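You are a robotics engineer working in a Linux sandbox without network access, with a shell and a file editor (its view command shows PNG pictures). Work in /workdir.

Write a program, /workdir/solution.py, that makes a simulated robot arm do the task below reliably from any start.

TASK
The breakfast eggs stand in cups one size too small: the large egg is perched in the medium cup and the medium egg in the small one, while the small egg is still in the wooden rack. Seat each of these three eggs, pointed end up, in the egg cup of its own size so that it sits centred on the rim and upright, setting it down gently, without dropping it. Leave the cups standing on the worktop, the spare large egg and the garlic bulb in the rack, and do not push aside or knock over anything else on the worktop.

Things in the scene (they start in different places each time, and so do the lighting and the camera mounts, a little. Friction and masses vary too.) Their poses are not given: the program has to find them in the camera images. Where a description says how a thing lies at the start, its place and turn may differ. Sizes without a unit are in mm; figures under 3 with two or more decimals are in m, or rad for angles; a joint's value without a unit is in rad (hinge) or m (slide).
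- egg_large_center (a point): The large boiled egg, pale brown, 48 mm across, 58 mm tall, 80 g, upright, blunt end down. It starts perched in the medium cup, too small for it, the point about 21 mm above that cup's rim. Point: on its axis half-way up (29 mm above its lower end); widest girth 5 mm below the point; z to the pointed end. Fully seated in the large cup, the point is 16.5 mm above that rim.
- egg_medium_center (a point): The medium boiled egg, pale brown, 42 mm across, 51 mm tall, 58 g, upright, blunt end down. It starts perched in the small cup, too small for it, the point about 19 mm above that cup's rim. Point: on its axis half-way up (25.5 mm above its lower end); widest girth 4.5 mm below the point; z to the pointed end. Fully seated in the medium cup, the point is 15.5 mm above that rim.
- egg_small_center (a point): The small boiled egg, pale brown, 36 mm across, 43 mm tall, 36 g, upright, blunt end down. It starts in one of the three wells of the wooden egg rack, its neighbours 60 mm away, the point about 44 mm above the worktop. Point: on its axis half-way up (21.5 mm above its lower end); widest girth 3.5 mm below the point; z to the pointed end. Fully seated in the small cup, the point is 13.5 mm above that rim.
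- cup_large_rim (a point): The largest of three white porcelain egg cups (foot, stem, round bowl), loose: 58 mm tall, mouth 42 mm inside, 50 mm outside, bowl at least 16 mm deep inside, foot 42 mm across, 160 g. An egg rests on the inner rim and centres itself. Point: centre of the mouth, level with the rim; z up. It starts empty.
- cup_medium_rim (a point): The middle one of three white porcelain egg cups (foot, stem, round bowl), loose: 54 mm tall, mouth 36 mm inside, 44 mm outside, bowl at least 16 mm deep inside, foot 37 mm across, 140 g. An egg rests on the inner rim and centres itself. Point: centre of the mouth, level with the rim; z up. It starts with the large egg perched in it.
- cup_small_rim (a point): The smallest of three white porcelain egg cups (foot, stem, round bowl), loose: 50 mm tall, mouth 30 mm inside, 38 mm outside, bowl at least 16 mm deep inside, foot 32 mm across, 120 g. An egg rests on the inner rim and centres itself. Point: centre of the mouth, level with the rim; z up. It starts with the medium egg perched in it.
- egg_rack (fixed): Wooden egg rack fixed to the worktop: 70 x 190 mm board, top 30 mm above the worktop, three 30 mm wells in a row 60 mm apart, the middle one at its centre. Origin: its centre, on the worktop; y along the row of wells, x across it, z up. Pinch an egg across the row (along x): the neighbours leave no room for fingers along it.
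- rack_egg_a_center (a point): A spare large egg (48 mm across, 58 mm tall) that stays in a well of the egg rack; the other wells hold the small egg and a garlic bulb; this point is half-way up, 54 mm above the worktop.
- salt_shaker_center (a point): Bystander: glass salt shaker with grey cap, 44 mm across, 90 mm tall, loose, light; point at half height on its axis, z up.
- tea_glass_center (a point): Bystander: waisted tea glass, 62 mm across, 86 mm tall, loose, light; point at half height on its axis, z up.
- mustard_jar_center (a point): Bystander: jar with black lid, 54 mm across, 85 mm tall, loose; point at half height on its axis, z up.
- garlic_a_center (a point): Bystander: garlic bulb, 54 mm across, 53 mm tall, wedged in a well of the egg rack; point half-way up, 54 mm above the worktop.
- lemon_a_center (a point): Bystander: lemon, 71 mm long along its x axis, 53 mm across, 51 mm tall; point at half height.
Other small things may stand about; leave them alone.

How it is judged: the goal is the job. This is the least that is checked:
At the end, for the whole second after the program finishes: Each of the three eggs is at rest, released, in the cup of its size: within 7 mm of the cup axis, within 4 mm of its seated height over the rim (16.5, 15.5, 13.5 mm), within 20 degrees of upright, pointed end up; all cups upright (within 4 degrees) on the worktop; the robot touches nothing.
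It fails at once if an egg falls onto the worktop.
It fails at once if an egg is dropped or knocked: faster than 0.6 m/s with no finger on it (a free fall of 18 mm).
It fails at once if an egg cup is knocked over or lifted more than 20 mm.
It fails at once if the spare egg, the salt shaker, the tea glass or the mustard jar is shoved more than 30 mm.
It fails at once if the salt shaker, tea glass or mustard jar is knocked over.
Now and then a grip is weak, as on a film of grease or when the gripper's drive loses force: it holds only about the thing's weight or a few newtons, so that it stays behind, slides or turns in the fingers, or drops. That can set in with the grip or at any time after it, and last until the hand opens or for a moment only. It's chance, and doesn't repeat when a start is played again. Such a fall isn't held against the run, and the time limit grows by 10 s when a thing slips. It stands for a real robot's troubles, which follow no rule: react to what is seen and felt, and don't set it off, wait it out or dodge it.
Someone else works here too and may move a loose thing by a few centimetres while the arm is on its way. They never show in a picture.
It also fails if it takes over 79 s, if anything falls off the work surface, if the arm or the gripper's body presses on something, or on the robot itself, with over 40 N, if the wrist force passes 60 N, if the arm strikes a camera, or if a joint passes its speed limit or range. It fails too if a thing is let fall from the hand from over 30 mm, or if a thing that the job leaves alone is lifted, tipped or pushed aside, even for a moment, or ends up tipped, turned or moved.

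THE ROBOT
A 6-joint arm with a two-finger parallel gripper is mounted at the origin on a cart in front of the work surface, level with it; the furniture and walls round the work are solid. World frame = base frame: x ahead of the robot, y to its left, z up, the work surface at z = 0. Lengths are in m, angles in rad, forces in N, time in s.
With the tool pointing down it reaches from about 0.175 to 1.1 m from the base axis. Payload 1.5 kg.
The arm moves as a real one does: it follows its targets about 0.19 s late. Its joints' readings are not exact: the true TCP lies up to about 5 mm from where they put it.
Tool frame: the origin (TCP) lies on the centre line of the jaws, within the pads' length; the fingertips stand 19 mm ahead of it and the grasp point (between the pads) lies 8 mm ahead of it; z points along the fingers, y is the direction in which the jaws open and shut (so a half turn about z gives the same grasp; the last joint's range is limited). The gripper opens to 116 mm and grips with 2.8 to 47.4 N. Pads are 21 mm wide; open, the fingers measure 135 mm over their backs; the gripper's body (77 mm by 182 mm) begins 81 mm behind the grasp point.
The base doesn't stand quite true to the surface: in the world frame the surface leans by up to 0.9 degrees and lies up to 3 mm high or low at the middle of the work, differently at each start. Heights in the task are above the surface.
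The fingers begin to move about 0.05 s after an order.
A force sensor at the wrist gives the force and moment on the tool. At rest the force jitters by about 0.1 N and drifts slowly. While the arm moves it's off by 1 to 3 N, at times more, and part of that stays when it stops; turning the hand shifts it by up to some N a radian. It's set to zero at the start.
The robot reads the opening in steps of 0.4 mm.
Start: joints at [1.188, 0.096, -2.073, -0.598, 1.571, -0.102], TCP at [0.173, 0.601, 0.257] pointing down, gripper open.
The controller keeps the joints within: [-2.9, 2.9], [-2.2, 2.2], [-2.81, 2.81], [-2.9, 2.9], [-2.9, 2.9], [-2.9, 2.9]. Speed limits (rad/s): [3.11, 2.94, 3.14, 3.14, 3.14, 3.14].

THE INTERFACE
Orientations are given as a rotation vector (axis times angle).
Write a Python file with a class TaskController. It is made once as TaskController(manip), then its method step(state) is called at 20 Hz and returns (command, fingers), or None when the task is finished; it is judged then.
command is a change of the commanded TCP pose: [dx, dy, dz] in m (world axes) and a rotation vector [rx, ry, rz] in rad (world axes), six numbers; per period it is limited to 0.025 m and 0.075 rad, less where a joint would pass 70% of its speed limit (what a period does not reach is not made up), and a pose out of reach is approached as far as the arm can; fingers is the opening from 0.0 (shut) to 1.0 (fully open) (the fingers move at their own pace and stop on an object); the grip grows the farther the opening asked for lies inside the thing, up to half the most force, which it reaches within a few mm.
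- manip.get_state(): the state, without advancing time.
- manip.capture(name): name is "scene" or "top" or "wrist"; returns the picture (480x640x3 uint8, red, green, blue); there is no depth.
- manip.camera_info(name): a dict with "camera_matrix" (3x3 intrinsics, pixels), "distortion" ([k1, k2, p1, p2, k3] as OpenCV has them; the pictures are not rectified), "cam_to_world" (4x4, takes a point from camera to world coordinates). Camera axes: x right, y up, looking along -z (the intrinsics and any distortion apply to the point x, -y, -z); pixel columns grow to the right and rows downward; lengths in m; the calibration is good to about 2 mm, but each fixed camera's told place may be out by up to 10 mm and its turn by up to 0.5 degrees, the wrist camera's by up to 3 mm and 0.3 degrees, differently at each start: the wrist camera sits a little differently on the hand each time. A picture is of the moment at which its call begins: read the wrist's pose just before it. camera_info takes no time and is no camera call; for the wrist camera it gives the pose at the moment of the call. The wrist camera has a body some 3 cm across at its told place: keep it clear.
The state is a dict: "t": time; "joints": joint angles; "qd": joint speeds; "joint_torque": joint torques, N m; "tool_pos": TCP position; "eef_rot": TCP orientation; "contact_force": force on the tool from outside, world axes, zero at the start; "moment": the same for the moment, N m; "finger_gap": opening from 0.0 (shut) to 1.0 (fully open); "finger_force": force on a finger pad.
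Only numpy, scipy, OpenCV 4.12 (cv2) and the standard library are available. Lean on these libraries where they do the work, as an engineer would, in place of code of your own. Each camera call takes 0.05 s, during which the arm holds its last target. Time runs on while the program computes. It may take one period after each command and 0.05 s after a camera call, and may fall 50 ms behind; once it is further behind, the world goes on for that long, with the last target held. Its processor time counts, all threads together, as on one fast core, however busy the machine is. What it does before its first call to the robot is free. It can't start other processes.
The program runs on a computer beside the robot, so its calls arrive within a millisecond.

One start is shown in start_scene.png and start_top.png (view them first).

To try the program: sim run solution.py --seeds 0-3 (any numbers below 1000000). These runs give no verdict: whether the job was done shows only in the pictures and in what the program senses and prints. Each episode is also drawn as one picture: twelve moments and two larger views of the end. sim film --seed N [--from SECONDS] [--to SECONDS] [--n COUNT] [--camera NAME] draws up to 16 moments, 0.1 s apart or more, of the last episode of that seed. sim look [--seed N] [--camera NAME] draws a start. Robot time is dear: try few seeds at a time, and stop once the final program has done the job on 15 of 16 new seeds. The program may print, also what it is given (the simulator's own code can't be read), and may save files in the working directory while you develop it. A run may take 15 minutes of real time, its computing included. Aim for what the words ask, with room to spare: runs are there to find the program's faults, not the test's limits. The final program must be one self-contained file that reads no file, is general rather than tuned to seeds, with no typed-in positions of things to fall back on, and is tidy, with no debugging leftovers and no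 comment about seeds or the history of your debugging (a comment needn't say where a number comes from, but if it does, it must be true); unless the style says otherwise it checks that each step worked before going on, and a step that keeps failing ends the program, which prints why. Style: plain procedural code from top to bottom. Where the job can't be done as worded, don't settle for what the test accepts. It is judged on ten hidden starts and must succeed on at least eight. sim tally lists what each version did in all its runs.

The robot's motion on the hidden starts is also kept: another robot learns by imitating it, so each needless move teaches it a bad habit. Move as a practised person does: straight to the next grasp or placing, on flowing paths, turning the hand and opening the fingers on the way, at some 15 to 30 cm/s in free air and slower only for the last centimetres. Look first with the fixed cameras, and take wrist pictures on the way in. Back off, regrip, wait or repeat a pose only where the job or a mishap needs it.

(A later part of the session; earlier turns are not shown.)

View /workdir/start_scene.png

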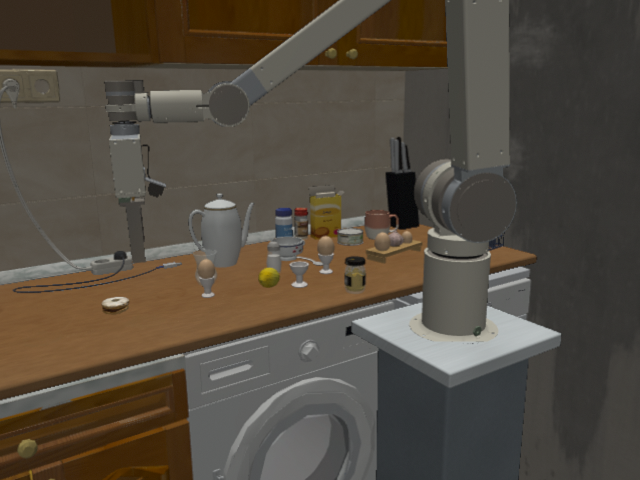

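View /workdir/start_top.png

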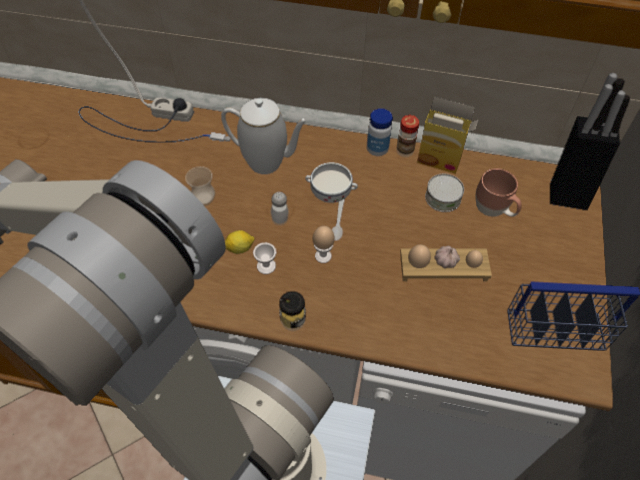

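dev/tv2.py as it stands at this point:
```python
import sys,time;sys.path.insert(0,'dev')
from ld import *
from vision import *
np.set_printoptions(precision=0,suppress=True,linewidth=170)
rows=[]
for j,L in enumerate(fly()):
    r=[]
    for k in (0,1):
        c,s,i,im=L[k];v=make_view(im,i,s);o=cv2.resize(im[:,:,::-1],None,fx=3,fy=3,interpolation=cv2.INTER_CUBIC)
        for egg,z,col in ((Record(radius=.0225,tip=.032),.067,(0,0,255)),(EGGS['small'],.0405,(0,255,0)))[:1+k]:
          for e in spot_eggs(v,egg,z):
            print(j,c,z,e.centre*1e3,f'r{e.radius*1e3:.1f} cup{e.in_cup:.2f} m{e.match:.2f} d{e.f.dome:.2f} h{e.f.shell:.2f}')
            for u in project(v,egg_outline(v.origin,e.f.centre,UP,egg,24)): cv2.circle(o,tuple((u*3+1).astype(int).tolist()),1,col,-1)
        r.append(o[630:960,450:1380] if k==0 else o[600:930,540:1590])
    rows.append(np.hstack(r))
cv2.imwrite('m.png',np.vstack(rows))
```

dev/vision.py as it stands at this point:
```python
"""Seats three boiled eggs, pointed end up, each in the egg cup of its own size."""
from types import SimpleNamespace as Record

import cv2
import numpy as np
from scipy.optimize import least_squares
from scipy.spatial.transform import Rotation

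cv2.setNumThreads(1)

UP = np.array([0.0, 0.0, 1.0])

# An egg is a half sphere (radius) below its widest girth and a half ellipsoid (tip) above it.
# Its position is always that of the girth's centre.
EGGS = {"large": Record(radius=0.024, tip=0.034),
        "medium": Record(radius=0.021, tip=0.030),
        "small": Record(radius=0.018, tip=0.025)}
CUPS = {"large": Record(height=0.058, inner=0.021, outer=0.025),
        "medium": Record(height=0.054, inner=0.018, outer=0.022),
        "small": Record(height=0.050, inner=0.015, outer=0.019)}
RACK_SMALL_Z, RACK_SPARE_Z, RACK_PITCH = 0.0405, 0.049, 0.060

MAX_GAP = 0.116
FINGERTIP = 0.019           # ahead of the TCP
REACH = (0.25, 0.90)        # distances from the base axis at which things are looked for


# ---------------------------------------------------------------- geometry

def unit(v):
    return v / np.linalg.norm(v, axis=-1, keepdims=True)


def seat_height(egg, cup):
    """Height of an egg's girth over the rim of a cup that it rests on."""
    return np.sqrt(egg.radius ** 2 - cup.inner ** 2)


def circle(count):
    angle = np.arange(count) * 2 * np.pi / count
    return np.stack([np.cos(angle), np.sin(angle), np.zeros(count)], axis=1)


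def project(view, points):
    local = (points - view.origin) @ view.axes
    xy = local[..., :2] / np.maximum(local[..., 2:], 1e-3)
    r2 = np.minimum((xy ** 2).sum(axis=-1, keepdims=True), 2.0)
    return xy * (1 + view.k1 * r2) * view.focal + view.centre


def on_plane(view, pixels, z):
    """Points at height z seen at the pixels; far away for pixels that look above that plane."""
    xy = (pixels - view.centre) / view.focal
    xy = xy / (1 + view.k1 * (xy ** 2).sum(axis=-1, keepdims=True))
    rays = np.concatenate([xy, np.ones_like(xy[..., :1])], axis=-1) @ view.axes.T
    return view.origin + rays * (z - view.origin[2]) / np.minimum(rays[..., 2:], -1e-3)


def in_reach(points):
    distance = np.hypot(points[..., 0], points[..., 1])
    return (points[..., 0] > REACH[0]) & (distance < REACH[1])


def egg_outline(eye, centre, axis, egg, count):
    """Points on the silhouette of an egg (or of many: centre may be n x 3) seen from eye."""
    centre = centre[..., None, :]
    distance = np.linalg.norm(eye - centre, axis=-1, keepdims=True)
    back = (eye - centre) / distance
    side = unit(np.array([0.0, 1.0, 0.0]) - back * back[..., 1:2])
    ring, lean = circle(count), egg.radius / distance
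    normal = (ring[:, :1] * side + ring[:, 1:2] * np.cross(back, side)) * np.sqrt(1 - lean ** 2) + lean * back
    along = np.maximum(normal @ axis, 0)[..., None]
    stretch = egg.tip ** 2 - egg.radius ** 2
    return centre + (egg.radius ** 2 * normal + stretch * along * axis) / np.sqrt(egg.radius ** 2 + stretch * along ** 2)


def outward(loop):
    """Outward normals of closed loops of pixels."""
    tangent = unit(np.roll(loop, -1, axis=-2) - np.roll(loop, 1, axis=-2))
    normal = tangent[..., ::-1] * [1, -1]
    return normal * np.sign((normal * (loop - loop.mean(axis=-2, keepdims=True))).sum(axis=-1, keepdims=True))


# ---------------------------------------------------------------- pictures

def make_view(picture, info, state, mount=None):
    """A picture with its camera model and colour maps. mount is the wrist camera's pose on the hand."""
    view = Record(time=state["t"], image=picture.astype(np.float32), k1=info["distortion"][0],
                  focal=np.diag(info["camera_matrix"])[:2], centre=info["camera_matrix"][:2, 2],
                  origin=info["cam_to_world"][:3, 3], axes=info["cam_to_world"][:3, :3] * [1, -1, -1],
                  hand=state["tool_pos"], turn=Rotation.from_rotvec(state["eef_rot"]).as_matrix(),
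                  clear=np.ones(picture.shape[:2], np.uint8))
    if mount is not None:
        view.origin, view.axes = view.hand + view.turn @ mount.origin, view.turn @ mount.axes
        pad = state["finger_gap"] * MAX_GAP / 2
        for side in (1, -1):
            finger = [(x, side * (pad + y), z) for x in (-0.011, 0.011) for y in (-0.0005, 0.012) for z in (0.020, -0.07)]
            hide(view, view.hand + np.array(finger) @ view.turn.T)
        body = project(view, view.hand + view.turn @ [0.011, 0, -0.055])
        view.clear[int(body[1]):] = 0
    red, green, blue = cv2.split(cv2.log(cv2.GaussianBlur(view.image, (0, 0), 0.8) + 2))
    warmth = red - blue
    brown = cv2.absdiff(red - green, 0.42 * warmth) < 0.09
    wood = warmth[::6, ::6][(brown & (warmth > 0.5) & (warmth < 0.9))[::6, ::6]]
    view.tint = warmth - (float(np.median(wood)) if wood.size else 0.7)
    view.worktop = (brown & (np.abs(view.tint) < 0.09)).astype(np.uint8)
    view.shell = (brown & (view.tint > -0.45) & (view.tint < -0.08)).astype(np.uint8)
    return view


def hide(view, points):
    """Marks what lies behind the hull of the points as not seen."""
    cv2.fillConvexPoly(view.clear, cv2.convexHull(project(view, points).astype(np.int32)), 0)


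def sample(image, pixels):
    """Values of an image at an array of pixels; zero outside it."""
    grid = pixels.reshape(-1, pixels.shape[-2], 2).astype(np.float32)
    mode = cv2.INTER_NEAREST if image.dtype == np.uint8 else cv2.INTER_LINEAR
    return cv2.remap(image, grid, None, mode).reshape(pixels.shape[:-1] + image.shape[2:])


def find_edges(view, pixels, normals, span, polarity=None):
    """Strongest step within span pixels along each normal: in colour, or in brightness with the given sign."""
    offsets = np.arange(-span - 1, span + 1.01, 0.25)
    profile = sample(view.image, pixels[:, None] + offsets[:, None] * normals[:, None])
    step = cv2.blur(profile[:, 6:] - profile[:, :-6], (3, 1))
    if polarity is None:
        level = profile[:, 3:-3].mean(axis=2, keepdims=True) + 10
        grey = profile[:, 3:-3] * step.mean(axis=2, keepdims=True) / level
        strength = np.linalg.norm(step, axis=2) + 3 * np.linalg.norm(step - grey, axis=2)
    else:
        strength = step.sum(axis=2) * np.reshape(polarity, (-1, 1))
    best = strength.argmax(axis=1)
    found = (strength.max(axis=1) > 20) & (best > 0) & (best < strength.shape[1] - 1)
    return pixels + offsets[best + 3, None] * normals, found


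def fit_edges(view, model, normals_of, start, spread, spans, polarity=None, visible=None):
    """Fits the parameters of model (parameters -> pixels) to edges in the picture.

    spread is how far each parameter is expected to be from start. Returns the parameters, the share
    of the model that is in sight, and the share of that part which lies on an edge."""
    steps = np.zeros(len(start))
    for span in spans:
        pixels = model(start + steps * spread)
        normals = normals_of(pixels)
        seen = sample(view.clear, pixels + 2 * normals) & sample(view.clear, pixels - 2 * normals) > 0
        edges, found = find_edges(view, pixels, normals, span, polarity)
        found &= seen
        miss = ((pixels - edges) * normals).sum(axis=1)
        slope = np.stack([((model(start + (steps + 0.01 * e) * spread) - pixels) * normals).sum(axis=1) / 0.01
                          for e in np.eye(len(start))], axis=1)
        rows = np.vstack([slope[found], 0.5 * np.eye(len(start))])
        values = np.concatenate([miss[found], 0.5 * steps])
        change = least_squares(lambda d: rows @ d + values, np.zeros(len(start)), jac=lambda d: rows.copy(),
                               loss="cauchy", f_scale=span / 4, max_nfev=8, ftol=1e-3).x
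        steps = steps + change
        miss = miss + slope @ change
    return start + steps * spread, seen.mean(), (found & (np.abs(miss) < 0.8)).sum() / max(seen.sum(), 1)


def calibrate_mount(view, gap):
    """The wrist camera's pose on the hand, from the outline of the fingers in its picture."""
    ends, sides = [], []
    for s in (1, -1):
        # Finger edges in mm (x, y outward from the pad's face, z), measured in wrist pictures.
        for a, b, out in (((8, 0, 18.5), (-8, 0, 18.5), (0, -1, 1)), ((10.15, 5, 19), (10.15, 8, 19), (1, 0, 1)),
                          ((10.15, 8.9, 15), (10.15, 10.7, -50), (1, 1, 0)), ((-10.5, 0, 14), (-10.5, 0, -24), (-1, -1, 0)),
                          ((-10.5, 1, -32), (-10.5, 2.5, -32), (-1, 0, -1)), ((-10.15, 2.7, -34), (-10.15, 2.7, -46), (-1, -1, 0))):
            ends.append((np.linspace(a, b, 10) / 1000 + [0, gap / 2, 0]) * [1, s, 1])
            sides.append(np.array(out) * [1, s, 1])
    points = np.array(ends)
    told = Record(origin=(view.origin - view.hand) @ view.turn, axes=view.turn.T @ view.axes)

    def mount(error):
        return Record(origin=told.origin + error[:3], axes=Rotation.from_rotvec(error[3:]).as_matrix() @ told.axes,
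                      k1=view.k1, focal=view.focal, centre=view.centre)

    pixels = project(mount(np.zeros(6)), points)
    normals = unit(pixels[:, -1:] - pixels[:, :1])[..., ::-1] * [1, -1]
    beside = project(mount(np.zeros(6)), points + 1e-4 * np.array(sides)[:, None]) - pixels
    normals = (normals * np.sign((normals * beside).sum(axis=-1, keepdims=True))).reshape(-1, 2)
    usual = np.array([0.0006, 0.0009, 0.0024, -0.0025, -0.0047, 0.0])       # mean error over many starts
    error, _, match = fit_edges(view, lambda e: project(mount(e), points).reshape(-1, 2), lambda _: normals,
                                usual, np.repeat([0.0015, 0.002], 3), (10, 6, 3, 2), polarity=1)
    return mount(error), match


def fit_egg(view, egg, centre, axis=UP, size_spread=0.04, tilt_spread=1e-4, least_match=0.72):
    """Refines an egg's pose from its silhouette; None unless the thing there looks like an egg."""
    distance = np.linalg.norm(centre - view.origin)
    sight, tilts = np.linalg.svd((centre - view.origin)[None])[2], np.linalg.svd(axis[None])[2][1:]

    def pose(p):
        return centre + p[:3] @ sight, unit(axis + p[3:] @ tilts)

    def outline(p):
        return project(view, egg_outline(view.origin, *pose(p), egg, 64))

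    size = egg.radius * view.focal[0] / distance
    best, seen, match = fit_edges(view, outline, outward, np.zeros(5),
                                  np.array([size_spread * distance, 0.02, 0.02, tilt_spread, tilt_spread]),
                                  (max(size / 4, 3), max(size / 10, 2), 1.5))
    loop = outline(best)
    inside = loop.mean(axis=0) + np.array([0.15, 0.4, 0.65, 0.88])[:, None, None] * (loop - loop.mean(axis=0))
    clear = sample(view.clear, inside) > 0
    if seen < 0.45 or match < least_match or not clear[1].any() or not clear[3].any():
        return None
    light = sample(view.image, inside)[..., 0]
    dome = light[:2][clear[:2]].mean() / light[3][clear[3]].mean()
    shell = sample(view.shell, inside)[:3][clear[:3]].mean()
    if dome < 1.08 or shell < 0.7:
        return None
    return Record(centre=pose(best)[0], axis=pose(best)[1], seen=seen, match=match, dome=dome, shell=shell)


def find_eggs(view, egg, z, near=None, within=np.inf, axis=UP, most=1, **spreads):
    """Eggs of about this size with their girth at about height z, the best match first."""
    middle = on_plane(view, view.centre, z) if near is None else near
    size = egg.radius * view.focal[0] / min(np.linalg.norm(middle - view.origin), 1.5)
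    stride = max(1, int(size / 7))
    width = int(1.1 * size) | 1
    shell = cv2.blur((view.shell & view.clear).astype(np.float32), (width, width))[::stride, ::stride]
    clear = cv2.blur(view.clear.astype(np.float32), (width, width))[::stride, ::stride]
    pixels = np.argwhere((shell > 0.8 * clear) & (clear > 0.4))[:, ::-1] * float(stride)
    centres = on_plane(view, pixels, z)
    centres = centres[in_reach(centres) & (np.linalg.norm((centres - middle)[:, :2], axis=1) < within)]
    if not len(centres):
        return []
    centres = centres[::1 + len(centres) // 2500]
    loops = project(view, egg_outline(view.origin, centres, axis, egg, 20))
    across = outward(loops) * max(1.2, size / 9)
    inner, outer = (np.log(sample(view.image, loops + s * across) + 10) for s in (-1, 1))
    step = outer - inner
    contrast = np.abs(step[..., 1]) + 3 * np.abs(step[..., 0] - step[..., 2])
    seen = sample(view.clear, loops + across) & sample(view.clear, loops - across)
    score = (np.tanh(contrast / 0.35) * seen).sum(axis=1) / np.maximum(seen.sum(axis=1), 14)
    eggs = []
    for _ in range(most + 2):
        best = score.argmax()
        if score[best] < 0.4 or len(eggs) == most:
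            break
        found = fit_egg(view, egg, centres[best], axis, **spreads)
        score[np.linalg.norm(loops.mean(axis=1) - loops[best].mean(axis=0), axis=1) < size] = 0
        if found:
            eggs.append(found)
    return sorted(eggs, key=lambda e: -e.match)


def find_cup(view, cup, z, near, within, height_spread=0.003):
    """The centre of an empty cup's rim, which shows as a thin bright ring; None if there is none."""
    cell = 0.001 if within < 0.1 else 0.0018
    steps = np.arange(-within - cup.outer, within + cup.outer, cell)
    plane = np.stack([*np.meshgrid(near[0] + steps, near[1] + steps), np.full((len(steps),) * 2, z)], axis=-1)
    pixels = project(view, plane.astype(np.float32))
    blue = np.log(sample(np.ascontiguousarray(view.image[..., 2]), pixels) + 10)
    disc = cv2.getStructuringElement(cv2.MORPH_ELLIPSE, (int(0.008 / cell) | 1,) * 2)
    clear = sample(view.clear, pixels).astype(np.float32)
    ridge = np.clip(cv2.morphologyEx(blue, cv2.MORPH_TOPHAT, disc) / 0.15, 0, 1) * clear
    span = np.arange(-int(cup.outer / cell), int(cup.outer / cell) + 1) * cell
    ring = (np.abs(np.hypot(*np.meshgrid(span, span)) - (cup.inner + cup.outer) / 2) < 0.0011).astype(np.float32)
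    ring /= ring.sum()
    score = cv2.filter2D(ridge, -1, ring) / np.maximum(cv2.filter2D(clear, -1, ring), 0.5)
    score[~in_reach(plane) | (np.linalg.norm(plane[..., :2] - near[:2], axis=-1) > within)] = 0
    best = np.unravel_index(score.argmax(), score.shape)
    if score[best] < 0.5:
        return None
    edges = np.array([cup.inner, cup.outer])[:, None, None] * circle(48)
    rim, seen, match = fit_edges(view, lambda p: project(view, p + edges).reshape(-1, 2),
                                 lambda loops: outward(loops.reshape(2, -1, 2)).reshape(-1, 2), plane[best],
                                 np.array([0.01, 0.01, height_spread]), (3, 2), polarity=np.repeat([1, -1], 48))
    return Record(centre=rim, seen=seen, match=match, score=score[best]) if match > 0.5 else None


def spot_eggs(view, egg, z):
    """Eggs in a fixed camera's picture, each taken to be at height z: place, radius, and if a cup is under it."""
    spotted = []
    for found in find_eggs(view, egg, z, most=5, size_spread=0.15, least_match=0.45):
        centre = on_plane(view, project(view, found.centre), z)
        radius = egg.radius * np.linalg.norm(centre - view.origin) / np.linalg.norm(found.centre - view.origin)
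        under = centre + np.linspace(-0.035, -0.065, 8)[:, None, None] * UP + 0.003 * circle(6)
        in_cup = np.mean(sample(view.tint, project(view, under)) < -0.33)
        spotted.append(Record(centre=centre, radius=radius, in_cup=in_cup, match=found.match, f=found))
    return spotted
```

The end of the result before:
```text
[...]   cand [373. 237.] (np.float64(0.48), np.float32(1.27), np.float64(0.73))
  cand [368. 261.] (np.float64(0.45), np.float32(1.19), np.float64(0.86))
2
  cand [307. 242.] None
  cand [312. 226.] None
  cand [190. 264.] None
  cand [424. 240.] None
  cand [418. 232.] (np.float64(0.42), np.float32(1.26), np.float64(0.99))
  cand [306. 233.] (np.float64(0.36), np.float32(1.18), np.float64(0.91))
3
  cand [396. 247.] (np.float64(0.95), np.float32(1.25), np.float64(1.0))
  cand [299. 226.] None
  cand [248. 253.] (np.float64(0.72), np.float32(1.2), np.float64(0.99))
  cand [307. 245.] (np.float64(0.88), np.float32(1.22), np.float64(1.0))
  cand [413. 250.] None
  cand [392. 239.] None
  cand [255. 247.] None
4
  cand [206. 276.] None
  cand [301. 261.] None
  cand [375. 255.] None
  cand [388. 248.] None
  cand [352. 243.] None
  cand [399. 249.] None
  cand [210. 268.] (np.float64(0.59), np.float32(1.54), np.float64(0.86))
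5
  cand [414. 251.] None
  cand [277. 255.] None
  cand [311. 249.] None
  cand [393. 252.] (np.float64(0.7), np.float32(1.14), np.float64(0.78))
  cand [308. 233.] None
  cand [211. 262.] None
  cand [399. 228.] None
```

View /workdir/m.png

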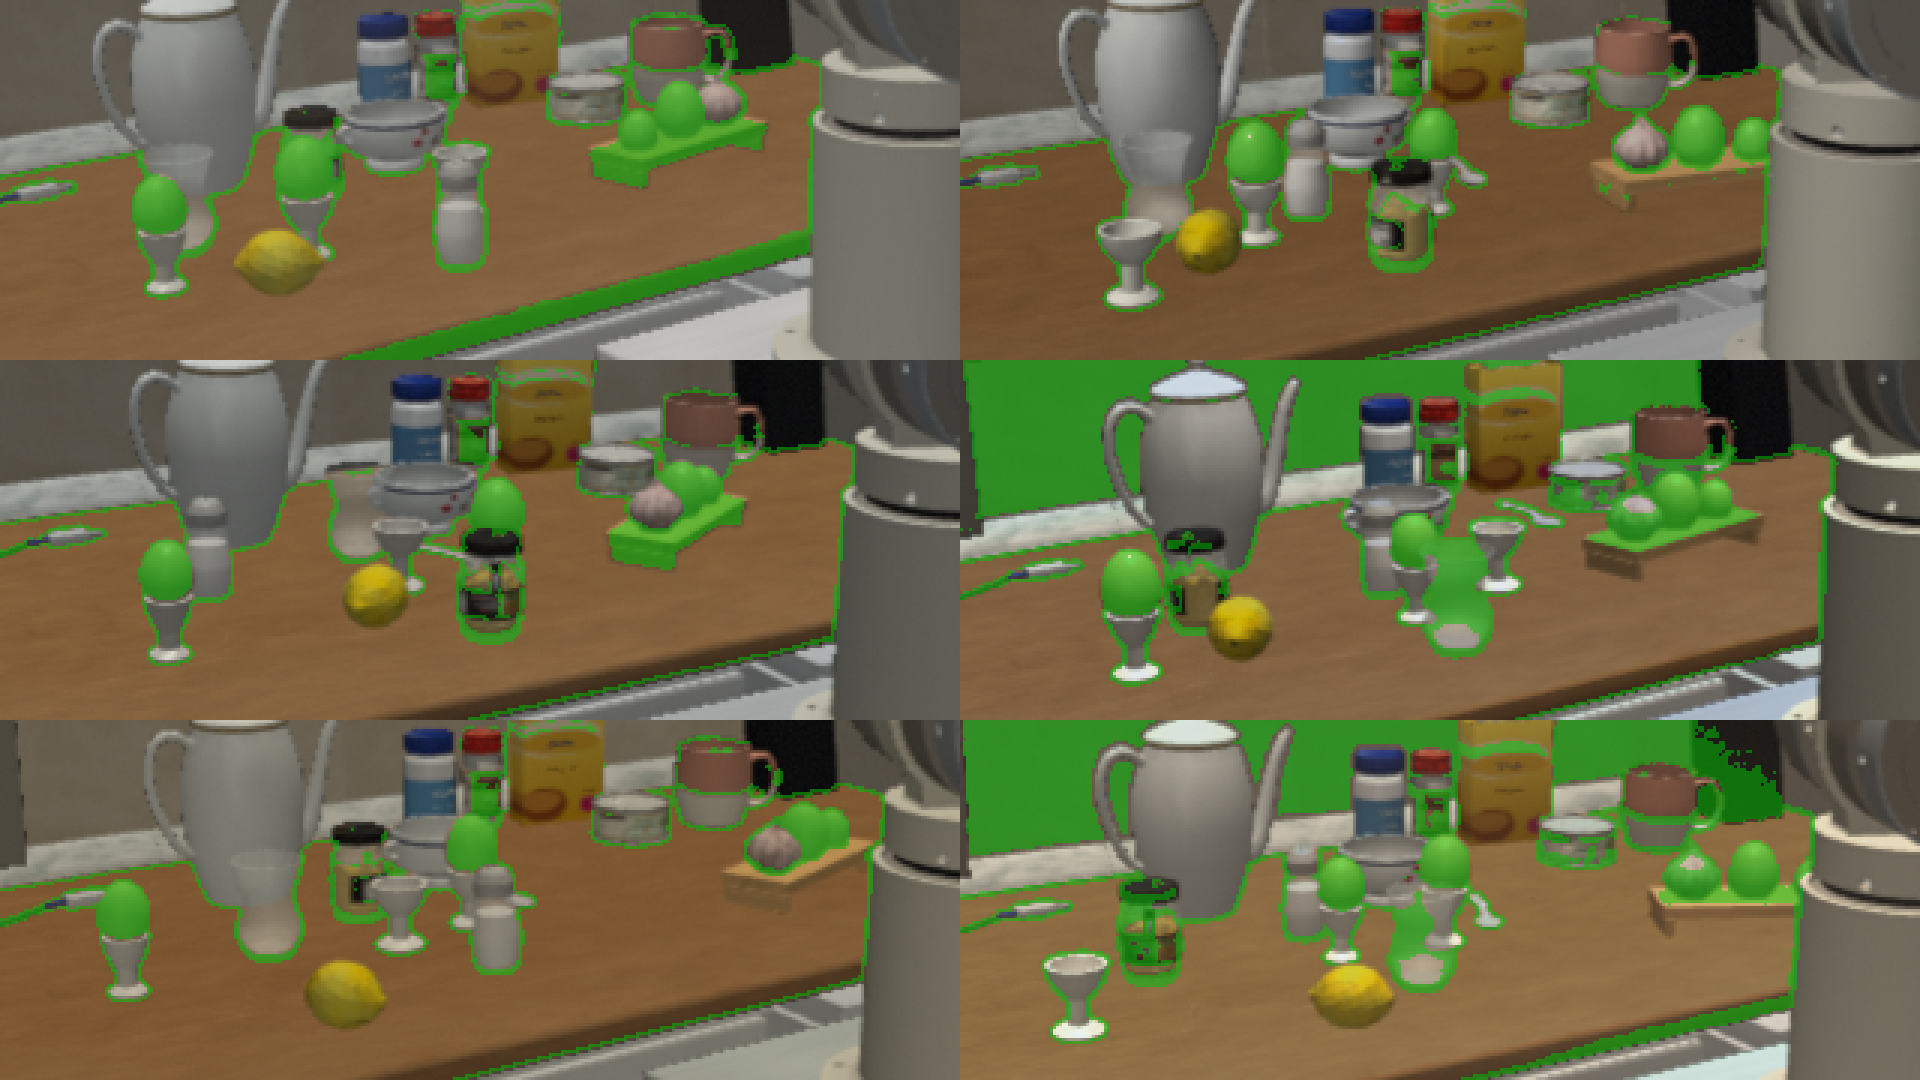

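```bash
cd /workdir; python3 - <<'E'
s=open('dev/vision.py').read()
s=s.replace("dome = light[:2][clear[:2]].mean() / light[3][clear[3]].mean()","dome = np.median(light[:2][clear[:2]]) / np.percentile(light[3][clear[3]], 35)")
s=s.replace("edges = np.array([cup.inner, cup.outer])[:, None, None] * circle(48)","edges = 0.988 * np.array([cup.inner, cup.outer])[:, None, None] * circle(48)     # mean radii of the faceted rim")
s=s.replace("dome < 1.08","dome < 1.1")
open('dev/vision.py','w').write(s)
E
python3 dev/tv2.py | grep -v "m0.[45]"
cat > dev/control.py <<'E'


# ---------------------------------------------------------------- moving the hand

PERIOD = 0.05
CRUISE = 0.150              # height of the grip point in transit: a held egg clears all that stands about
SPEED, ACCELERATION = 0.24, 0.8
TURN_RATE, TURN_ACCELERATION = 1.1, 4.0
PINCH = np.array([0.0, 0.0, FINGERTIP - 0.007])     # girth on the pads, fingertips still clear of a rim
OPEN_MARGIN, SQUEEZE = 0.018, 0.005


class Failure(Exception):
    """A step that cannot be completed."""


def pointing_down(yaw):
    return Rotation.from_euler("xz", [np.pi, yaw])


def yaw_of(turn):
    x = turn.apply([1.0, 0.0, 0.0])
    return np.arctan2(x[1], x[0])


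def wrap(angle, period=2 * np.pi):
    return (angle + period / 2) % period - period / 2


def limited(vector, most):
    return vector * min(1.0, most / max(np.linalg.norm(vector), 1e-9))


def sensed(arm, point):
    """Where a point of the hand is now."""
    return arm.state["tool_pos"] + Rotation.from_rotvec(arm.state["eef_rot"]).apply(point)


def commanded(arm, point):
    return arm.position + arm.turn.apply(point)


def gap(arm):
    return arm.state["finger_gap"] * MAX_GAP


def drive(arm, velocity=np.zeros(3), spin=np.zeros(3), pivot=PINCH):
    """One command that moves the pivot at this velocity and turns the hand about it."""
    now = arm.manip.get_state()["t"]
    dt = np.clip(now - arm.last_command, PERIOD, 2 * PERIOD)       # makes up for a period spent on a picture
    arm.last_command = now
    arm.velocity = arm.velocity + limited(velocity - arm.velocity, 2 * ACCELERATION * dt)
    arm.spin = arm.spin + limited(spin - arm.spin, TURN_ACCELERATION * dt)
    twist = limited(arm.spin * dt, 0.074)
    turn = Rotation.from_rotvec(twist) * arm.turn
    shift = limited(arm.velocity * dt + arm.turn.apply(pivot) - turn.apply(pivot), 0.0248)
    arm.position, arm.turn = arm.position + shift, turn
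    yield np.concatenate([shift, twist]), float(np.clip(arm.opening / MAX_GAP, 0, 1))


def steer(arm, goal, turn, pivot=PINCH, creep=0.02):
    """One period along an arch: up to cruising height, across, and straight down on to the goal.

    Returns how far the commanded pose still is from the goal."""
    here = commanded(arm, pivot)
    across = (goal - here) * [1, 1, 0]
    twist = (turn * arm.turn.inv()).as_rotvec()
    distance, angle = np.linalg.norm(across), np.linalg.norm(twist)
    funnel = 0.5 * np.sqrt(max(distance + 0.03 * angle - 0.0015, 0))
    climb = min(goal[2] + funnel, max(CRUISE, here[2])) - here[2]
    free = np.clip(1 - (climb - 0.015) / 0.03, 0, 1)
    velocity = limited(across / 0.12, free * min(SPEED, np.sqrt(ACCELERATION * distance)))
    rise = min(0.2, abs(climb) / 0.11, np.sqrt(1.5 * ACCELERATION * abs(climb)))
    velocity[2] = rise if climb > 0 else -min(rise, creep + 2.8 * (here[2] - goal[2]))
    velocity = arm.velocity + limited(limited(velocity, SPEED) - arm.velocity, 1.4 * ACCELERATION * PERIOD * arm.periods)
    spin = limited(twist / 0.12, free * min(TURN_RATE, np.sqrt(TURN_ACCELERATION * angle)))
    yield from drive(arm, velocity, spin, pivot)
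    return np.linalg.norm(goal - commanded(arm, pivot)) + 0.03 * angle


def look(arm, camera="wrist"):
    state, info = arm.manip.get_state(), arm.manip.camera_info(camera)
    view = make_view(arm.manip.capture(camera), info, state, arm.mount if camera == "wrist" else None)
    arm.last_picture, arm.periods = view.time, 2
    if camera == "wrist":
        arm.views = arm.views[-7:] + [view]
    return view


def picture_due(arm, interval=0.2):
    return arm.state["t"] - arm.last_picture > interval - 0.01


def choose_yaw(arm, place, egg, preferred):
    """The yaw nearest to the preferred one at which the open fingers have room beside an egg at place."""
    angles = np.arange(36) * np.pi / 18
    radii = egg.radius + np.arange(0.012, 0.046, 0.004)
    points = place * [1, 1, 0] + radii[:, None, None] * circle(36) + np.array([0.055, 0.08])[:, None, None, None] * UP
    free, seen = np.zeros(points.shape[:-1], bool), np.zeros(points.shape[:-1], bool)
    for view in arm.views:
        pixels = project(view, points)
        clear = sample(view.clear, pixels) > 0
        seen |= clear
        free |= clear & (sample(view.worktop, pixels) > 0)
    room = np.where((seen & ~free).any(axis=0), radii[:, None], radii[-1] + 0.004).min(axis=0) - egg.radius
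    room = np.min([np.roll(room, k) for k in (-11, -10, -9, -8, -7, 7, 8, 9, 10, 11)], axis=0)
    turns = wrap(angles - preferred)
    base = np.arctan2(place[1], place[0])
    cost = np.abs(turns) + np.maximum(0.040 - room, 0) / 0.008 + 100 * (np.abs(wrap(angles - base)) > 2.4)
    best = cost.argmin()
    return preferred if abs(turns[best]) < np.pi / 30 else preferred + turns[best]


# ---------------------------------------------------------------- the job

def survey(arm):
    """First guesses from the fixed cameras of where the eggs and the empty cup are."""
    top, scene = look(arm, "top"), look(arm, "scene")
    world = Record(eggs=dict.fromkeys(EGGS), cups=dict.fromkeys(CUPS), spare=None)
    perched = Record(radius=0.0225, tip=0.032)
    from_top = spot_eggs(top, perched, 0.067)
    for view, spotted, least in ((scene, spot_eggs(scene, perched, 0.067), 0.55), (top, from_top, 0.7)):
        in_cups = sorted((e for e in spotted if e.in_cup > 0.6 and e.match > least), key=lambda e: e.match)[-2:]
        for e in in_cups:
            name = "large" if e.radius > (0.0218 if len(in_cups) < 2 else np.mean([c.radius for c in in_cups])) else "medium"
            world.eggs[name] = Record(centre=on_plane(view, project(view, e.centre), START_Z[name]), axis=UP, sure=False)
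    pairs = []
    for small in spot_eggs(top, EGGS["small"], RACK_SMALL_Z):
        for spare in from_top:
            spare_centre = on_plane(top, project(top, spare.centre), RACK_SPARE_Z)
            wells = np.linalg.norm((spare_centre - small.centre)[:2]) / RACK_PITCH
            if max(small.in_cup, spare.in_cup) < 0.6 and min(abs(wells - 1), abs(wells - 2)) < 0.2:
                sizes = abs(small.radius - EGGS["small"].radius) + abs(spare.radius - EGGS["large"].radius)
                pairs.append((small.match + spare.match - 100 * sizes, small.centre, spare_centre))
    if not pairs:
        raise Failure("the egg rack is not to be seen")
    _, small, world.spare = max(pairs, key=lambda pair: pair[0])
    world.eggs["small"] = Record(centre=small, axis=UP, sure=False)
    world.row = np.arctan2(*(world.spare - small)[1::-1])
    cup = find_cup(top, CUPS["large"], CUPS["large"].height, on_plane(top, top.centre, 0), 0.4, 0.001)
    if cup and cup.match > 0.7:
        world.cups["large"] = Record(centre=cup.centre, sure=False)
    return world


START_Z = {"large": CUPS["medium"].height + seat_height(EGGS["large"], CUPS["medium"]),
           "medium": CUPS["small"].height + seat_height(EGGS["medium"], CUPS["small"]), "small": RACK_SMALL_Z}


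def track_egg(view, world, name):
    """Updates an egg's place from a wrist picture; says whether it was seen."""
    known, egg = world.eggs[name], EGGS[name]
    found = None
    if known and known.sure:
        found = fit_egg(view, egg, known.centre)
        found = found or next(iter(find_eggs(view, egg, known.centre[2], known.centre, 0.07)), None)
    elif name == "small":
        found = next(iter(find_eggs(view, egg, START_Z[name], known.centre, 0.04)), None)
    else:
        found = next(iter(find_eggs(view, egg, START_Z[name])), None)
    if not found or abs(found.centre[2] - START_Z[name]) > 0.016:
        return False
    if name == "large" and np.linalg.norm((found.centre - world.spare)[:2]) < 0.04:
        return False
    world.eggs[name] = Record(centre=found.centre, axis=found.axis, sure=True)
    return True


def track_cup(view, world, name):
    known, cup = world.cups[name], CUPS[name]
    if known:
        found = find_cup(view, cup, known.centre[2], known.centre, 0.07, 0.0005)
    else:
        found = find_cup(view, cup, cup.height, on_plane(view, view.centre, cup.height), 0.27, 0.0005)
    if not found or found.score < 0.7 or found.seen < 0.33 or found.match < 0.65:
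        return False
    if found.seen > 0.7:
        found = find_cup(view, cup, found.centre[2], found.centre, 0.01, 0.008) or found
    world.cups[name] = Record(centre=found.centre, sure=True)
    return True


def pick(arm, world, name):
    egg = EGGS[name]
    yaw, seen_at = None, -np.inf
    while True:
        guess = world.eggs[name] or world.eggs["medium"] or world.cups["large"]
        if not guess:
            raise Failure("no egg cup is to be seen")
        here = commanded(arm, PINCH)
        if name == "small":
            base = np.arctan2(guess.centre[1], guess.centre[0])
            yaw = min((world.row + k * np.pi for k in (0, 1)),
                      key=lambda y: abs(wrap(y - yaw_of(arm.turn))) + 10 * (abs(wrap(y - base)) > 2.7))
        elif yaw is None:
            yaw = np.arctan2(guess.centre[1], guess.centre[0]) - 0.3 if name == "large" else yaw_of(arm.turn)
        if here[2] > CRUISE - 0.03:
            arm.opening = 2 * egg.radius + OPEN_MARGIN
        ready = guess is world.eggs[name] and guess.sure and arm.state["t"] - seen_at < 1.0
        goal = guess.centre if ready else np.append(guess.centre[:2], CRUISE)
        left = yield from steer(arm, goal, pointing_down(yaw))
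        if left < 0.001 and not ready:
            raise Failure(f"the {name} egg is not to be seen")
        if left < 0.001 and np.linalg.norm(sensed(arm, PINCH) - goal) < 0.004:
            break
        if picture_due(arm) and here[2] > goal[2] + 0.008 * ready - (not ready):
            view = look(arm)
            if track_egg(view, world, name):
                seen_at = view.time
            if name != "small" and here[2] > CRUISE - 0.03 and world.eggs[name] and world.eggs[name].sure:
                yaw = choose_yaw(arm, world.eggs[name].centre, egg, yaw)
            if name == "large":
                arm.alternate = not arm.alternate
                if arm.alternate:
                    track_cup(view, world, "large")
                else:
                    track_egg(view, world, "medium")
    arm.opening = 2 * egg.radius - SQUEEZE
    deadline = arm.state["t"] + 1.0
    while arm.state["finger_force"] < 5 and arm.state["t"] < deadline:
        yield from drive(arm)
    source = {"large": "medium", "medium": "small"}.get(name)
    if source:
        world.cups[source] = Record(centre=goal - seat_height(egg, CUPS[source]) * UP, sure=True)
    turn = Rotation.from_rotvec(arm.state["eef_rot"])
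    return Record(centre=turn.inv().apply(goal - arm.state["tool_pos"]) * [1, 0, 1], axis=turn.inv().apply(UP))


def place(arm, world, name, held):
    egg, cup = EGGS[name], CUPS[name]
    yaw = yaw_of(arm.turn)
    while True:
        guess = world.cups[name]
        if guess:
            goal = guess.centre + (seat_height(egg, cup) + 0.002) * UP
        else:
            goal = np.append((world.eggs["medium"] or world.eggs["small"]).centre[:2], CRUISE)
        here = commanded(arm, held.centre)
        left = yield from steer(arm, goal, pointing_down(yaw), held.centre, 0.012)
        if gap(arm) < 2 * egg.radius - 0.003:
            return False
        if left < 0.0015:
            break
        if picture_due(arm) and (here[2] > goal[2] + 0.015 or left > 0.03):
            view = look(arm)
            found = fit_egg(view, egg, view.hand + view.turn @ held.centre, view.turn @ held.axis, 0.02, 0.1)
            if found:
                held.centre, held.axis = (found.centre - view.hand) @ view.turn, found.axis @ view.turn
            hide(view, egg_outline(view.origin, view.hand + view.turn @ held.centre, view.turn @ held.axis, egg, 24))
            track_cup(view, world, name)
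            if world.cups[name] and here[2] > CRUISE - 0.03:
                yaw = choose_yaw(arm, world.cups[name].centre, egg, yaw)
    forces = []
    while sensed(arm, held.centre)[2] > goal[2] - 0.006 and commanded(arm, held.centre)[2] > goal[2] - 0.008:
        forces.append(arm.state["contact_force"][2])
        if len(forces) > 3 and forces[-1] > np.median(forces) + 1.0:
            break
        yield from drive(arm, -0.008 * UP)
    arm.velocity = np.zeros(3)
    arm.opening = 2 * egg.radius + OPEN_MARGIN
    while gap(arm) < 2 * egg.radius + 0.003:
        yield from drive(arm)
    world.eggs[name] = Record(centre=goal - 0.002 * UP, axis=UP, sure=True)
    return True


def job(arm):
    try:
        arm.mount = None
        arm.mount, match = calibrate_mount(look(arm), gap(arm))
        arm.views = []
        world = survey(arm)
        for name in EGGS:
            held = yield from pick(arm, world, name)
            if not (yield from place(arm, world, name, held)):
                for _ in range(40):
                    yield from drive(arm)
                raise Failure("lost")
        goal = np.append(commanded(arm, PINCH)[:2], CRUISE)
        while (yield from steer(arm, goal, arm.turn)) > 0.003:
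            pass
        look(arm)
    except Failure as why:
        print("Stopped:", why)


class TaskController:
    def __init__(self, manip):
        state = manip.get_state()
        self.arm = Record(manip=manip, state=state, position=np.array(state["tool_pos"]),
                          turn=Rotation.from_rotvec(state["eef_rot"]), velocity=np.zeros(3), spin=np.zeros(3),
                          opening=MAX_GAP, last_command=0.0, last_picture=0.0, periods=1, views=[], alternate=False)
        self.job = job(self.arm)

    def step(self, state):
        self.arm.state, self.arm.periods = state, 1
        return next(self.job, None)
E
cat > dev/logger.py <<'E'


import pickle as _pickle, time as _time, os as _os, sys as _sys
_LOG={'pics':[],'steps':[],'calls':[]}
_now=[0]
def _spy(name):
    f=globals()[name]
    def g(*a,**k):
        r=f(*a,**k)
        _LOG['calls'].append((_now[0],name,[x for x in a if isinstance(x,(str,float))]+[x.radius for x in a if hasattr(x,'radius')],dict(vars(r)) if hasattr(r,'__dict__') else r));return r
    globals()[name]=g
for _n in ('fit_egg','find_cup','choose_yaw','track_egg','track_cup'):
    if _n in globals(): _spy(_n)
class _M:
    def __init__(s,m): s.m=m
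    def get_state(s): return s.m.get_state()
    def camera_info(s,c): s.i=s.m.camera_info(c); return s.i
    def capture(s,c):
        st=s.m.get_state(); im=s.m.capture(c); _LOG['pics'].append((c,st,s.i,im)); return im
_TC=TaskController
class TaskController(_TC):
    def __init__(s,m):
        s.key=int(m.camera_info('scene')['cam_to_world'][0,3]*-1e5); _TC.__init__(s,_M(m))
    def step(s,st):
        _now[0]=st['t'];t=_time.process_time()
        try: r=_TC.step(s,st)
        except Exception:
            import traceback;traceback.print_exc(file=_sys.stdout);r=None
        g=s.job;names=[]
        while g is not None and g.gi_frame is not None: names.append(g.gi_code.co_name);g=g.gi_yieldfrom
        _LOG['steps'].append((st,s.arm.position.copy(),s.arm.turn.as_rotvec(),r,'/'.join(names[1:-1]),_time.process_time()-t))
        if r is None or st['t']>77:
            _pickle.dump(_LOG,open('/workdir/data/run_%d.pkl'%s.key,'wb'));print('log',s.key,'t',st['t']);return None
        return r
E
cat > dev/build.sh <<'E'
cd /workdir; cat dev/vision.py dev/control.py > dev/prog.py; cat dev/prog.py dev/logger.py > dev/try.py
E
sh dev/build.sh; sim run dev/try.py --seeds 0
```

```text
0 scene 0.067 [ 398. -138.   67.] r22.2 cup0.00 m0.91 d1.32 h1.00
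0 scene 0.067 [444. 352.  67.] r20.5 cup1.00 m0.91 d1.30 h1.00
0 scene 0.067 [656. -46.  67.] r20.3 cup0.25 m0.80 d1.11 h0.82
0 scene 0.067 [455. 219.  67.] r23.2 cup0.71 m0.77 d1.29 h1.00
0 top 0.067 [ 476. -193.   67.] r23.5 cup0.08 m1.00 d1.53 h1.00
0 top 0.067 [ 460. -134.   67.] r17.6 cup0.00 m0.81 d1.49 h1.00
0 top 0.0405 [ 477. -134.   40.] r18.0 cup0.00 m0.88 d1.49 h1.00
1 scene 0.067 [434. 393.  67.] r20.4 cup1.00 m0.97 d1.43 h1.00
1 scene 0.067 [719. -60.  67.] r20.8 cup0.96 m0.81 d1.14 h0.77
1 scene 0.067 [458.  78.  67.] r24.7 cup0.98 m0.81 d1.58 h0.94
1 top 0.067 [ 479. -167.   67.] r23.3 cup0.08 m1.00 d1.58 h1.00
1 top 0.067 [448.  72.  67.] r23.5 cup0.96 m0.89 d1.59 h1.00
1 top 0.0405 [ 521. -220.   40.] r17.7 cup0.00 m0.97 d1.50 h1.00
2 scene 0.067 [490. 421.  67.] r20.2 cup1.00 m0.94 d1.18 h1.00
2 scene 0.067 [511.  88.  67.] r23.0 cup1.00 m0.83 d1.16 h1.00
2 scene 0.067 [665. -28.  67.] r20.0 cup0.44 m0.80 d1.19 h0.74
2 top 0.067 [ 427. -245.   67.] r23.3 cup0.00 m1.00 d1.60 h1.00
2 top 0.067 [508.  92.  67.] r23.4 cup0.92 m0.91 d1.62 h1.00
2 top 0.0405 [ 458. -303.   40.] r17.8 cup0.00 m1.00 d1.56 h1.00
2 top 0.0405 [ 349. -415.   40.] r15.8 cup0.33 m0.70 d1.31 h0.75
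2 top 0.0405 [ 450. -251.   40.] r19.7 cup0.00 m0.64 d1.38 h1.00
2 top 0.0405 [ 791. -121.   40.] r15.7 cup0.00 m0.61 d1.25 h0.71
3 scene 0.067 [ 302. -105.   67.] r21.8 cup0.00 m0.95 d1.67 h1.00
3 scene 0.067 [437.  82.  67.] r19.8 cup1.00 m0.88 d1.57 h1.00
3 scene 0.067 [ 262. -132.   67.] r17.2 cup0.00 m0.73 d1.12 h1.00
3 scene 0.067 [473. 236.  67.] r23.0 cup1.00 m0.72 d1.56 h0.99
3 top 0.067 [ 394. -188.   67.] r23.4 cup0.00 m1.00 d1.75 h0.96
3 top 0.067 [490.  53.  67.] r20.6 cup1.00 m0.91 d1.73 h0.99
3 top 0.067 [506. 228.  67.] r23.8 cup0.98 m0.89 d1.70 h0.98
3 top 0.0405 [ 394. -248.   40.] r18.0 cup0.00 m0.92 d1.69 h0.97
3 top 0.0405 [508.  58.  40.] r21.2 cup1.00 m0.91 d1.73 h0.99
3 top 0.0405 [ 364. -427.   40.] r15.9 cup0.38 m0.67 d1.29 h0.80
3 top 0.0405 [ 820. -119.   40.] r16.2 cup0.00 m0.64 d1.25 h0.81
4 scene 0.067 [460. 139.  67.] r20.4 cup1.00 m0.97 d1.35 h0.99
4 scene 0.067 [486. 389.  67.] r23.5 cup1.00 m0.86 d1.58 h1.00
4 scene 0.067 [ 430. -127.   67.] r22.6 cup0.00 m0.81 d1.32 h1.00
4 top 0.067 [ 460. -181.   67.] r23.2 cup0.00 m0.86 d1.94 h0.99
4 top 0.067 [449. 129.  67.] r19.8 cup0.96 m0.84 d1.81 h1.00
4 top 0.0405 [ 477. -182.   40.] r23.8 cup0.00 m0.86 d1.94 h0.99
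4 top 0.0405 [466. 136.  40.] r20.3 cup0.96 m0.83 d1.79 h1.00
4 top 0.0405 [ 484. -241.   40.] r19.4 cup0.00 m0.72 d1.89 h1.00
5 scene 0.067 [ 392. -225.   67.] r23.4 cup0.00 m1.00 d1.39 h1.00
5 scene 0.067 [536. 142.  67.] r20.7 cup1.00 m0.95 d1.40 h1.00
5 scene 0.067 [551.  21.  67.] r23.8 cup1.00 m0.95 d1.23 h1.00
5 scene 0.067 [ 408. -164.   67.] r20.1 cup0.00 m0.70 d1.53 h0.78
5 top 0.067 [ 398. -240.   67.] r23.6 cup0.00 m0.95 d1.77 h1.00
5 top 0.067 [509. 155.  67.] r20.2 cup0.98 m0.89 d1.66 h1.00
5 top 0.067 [508.  51.  67.] r23.2 cup0.88 m0.88 d1.72 h1.00
5 top 0.0405 [528. 162.  40.] r20.7 cup0.96 m0.91 d1.66 h1.00
5 top 0.0405 [ 383. -296.   40.] r18.3 cup0.00 m0.73 d1.70 h1.00
5 top 0.0405 [531.  56.  40.] r21.4 cup0.67 m0.69 d1.49 h1.00
seed 0: stopped at 20.26 s: the program stopped with an error, or used up its computing time (20.26 s, 0.21 s of it while the program computed)
  peaks (forces smoothed over 0.04 s; joint_speed as a share of its limit): {'wrist_N': 4.47, 'joint_speed': 0.26}
  printed:
    Traceback (most recent call last):
      File "/workdir/dev/try.py", line 615, in step
        _pickle.dump(_LOG,open('/workdir/data/run_%d.pkl'%s.key,'wb'));print('log',s.key,'t',st['t']);return None
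        ~~~~~~~~~~~~^^^^^^^^^^^^^^^^^^^^^^^^^^^^^^^^^^^^^^^^^^^^^^^^^^
    OSError: [Errno 27] File too large
seed 0 drawn, picture: /workdir/pics/film_8_0.png
1 run
```

View /workdir/pics/film_8_0.png

```bash
cd /workdir; ls -la data/*.pkl; rm data/run_*.pkl; df -h . | tail -1
```

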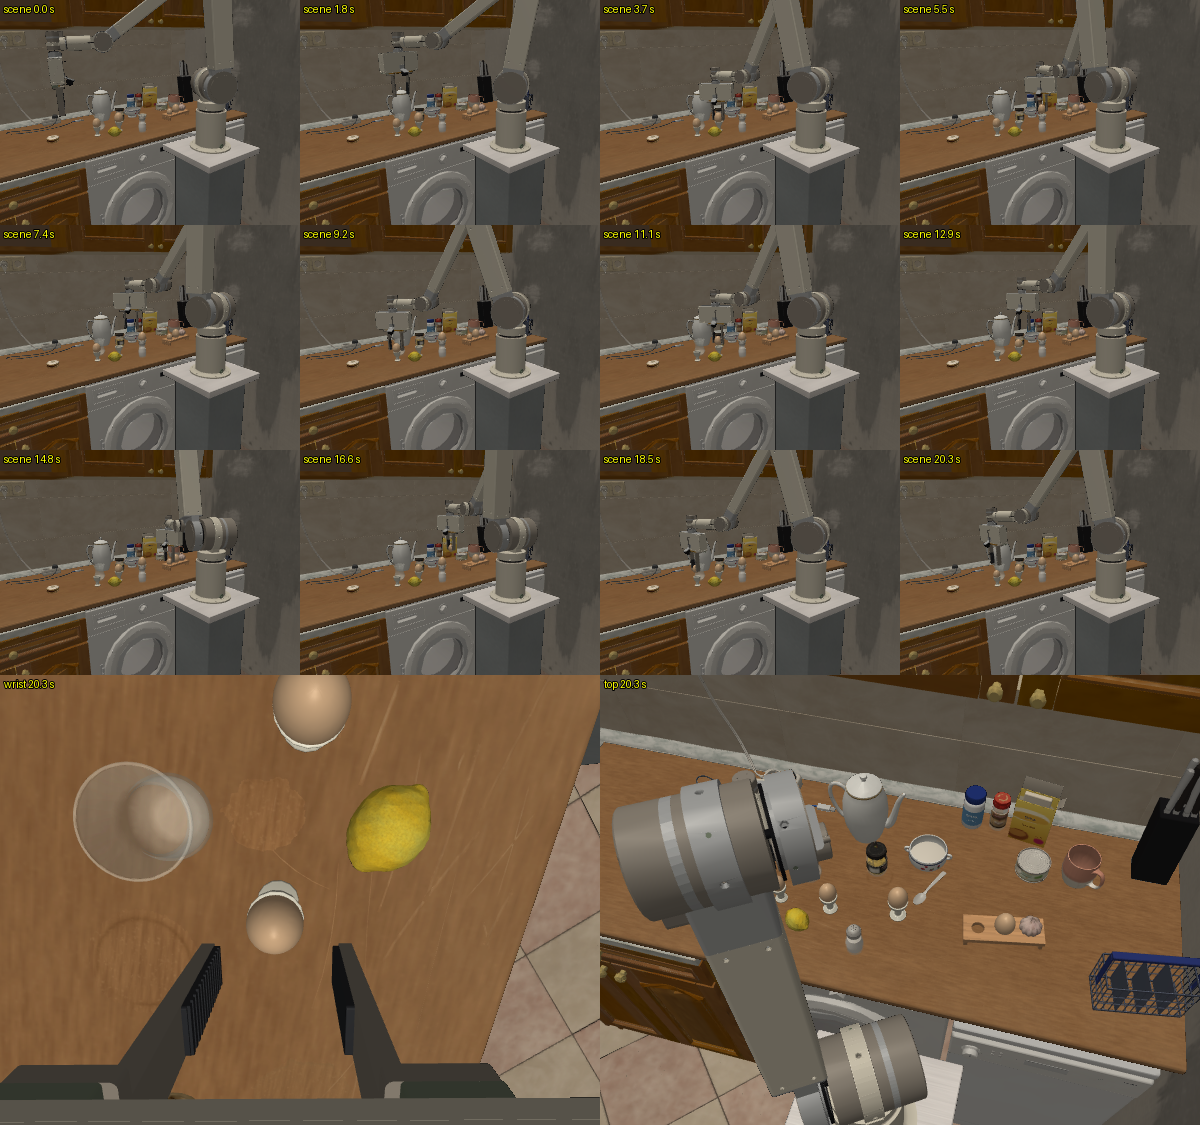

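```text
-rw-r--r-- 1 agent agent 19467937 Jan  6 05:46 data/fly_77166_2.pkl
-rw-r--r-- 1 agent agent 19467937 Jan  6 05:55 data/fly_78844_4.pkl
-rw-r--r-- 1 agent agent 19467937 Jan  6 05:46 data/fly_79537_0.pkl
-rw-r--r-- 1 agent agent 19467937 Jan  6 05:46 data/fly_79760_1.pkl
-rw-r--r-- 1 agent agent 19467937 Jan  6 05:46 data/fly_80270_3.pkl
-rw-r--r-- 1 agent agent 19467937 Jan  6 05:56 data/fly_80581_5.pkl
-rw-r--r-- 1 agent agent 67108864 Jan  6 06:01 data/run_79537.pkl
/dev/vda        252G  2.6G   79G   4% /
```

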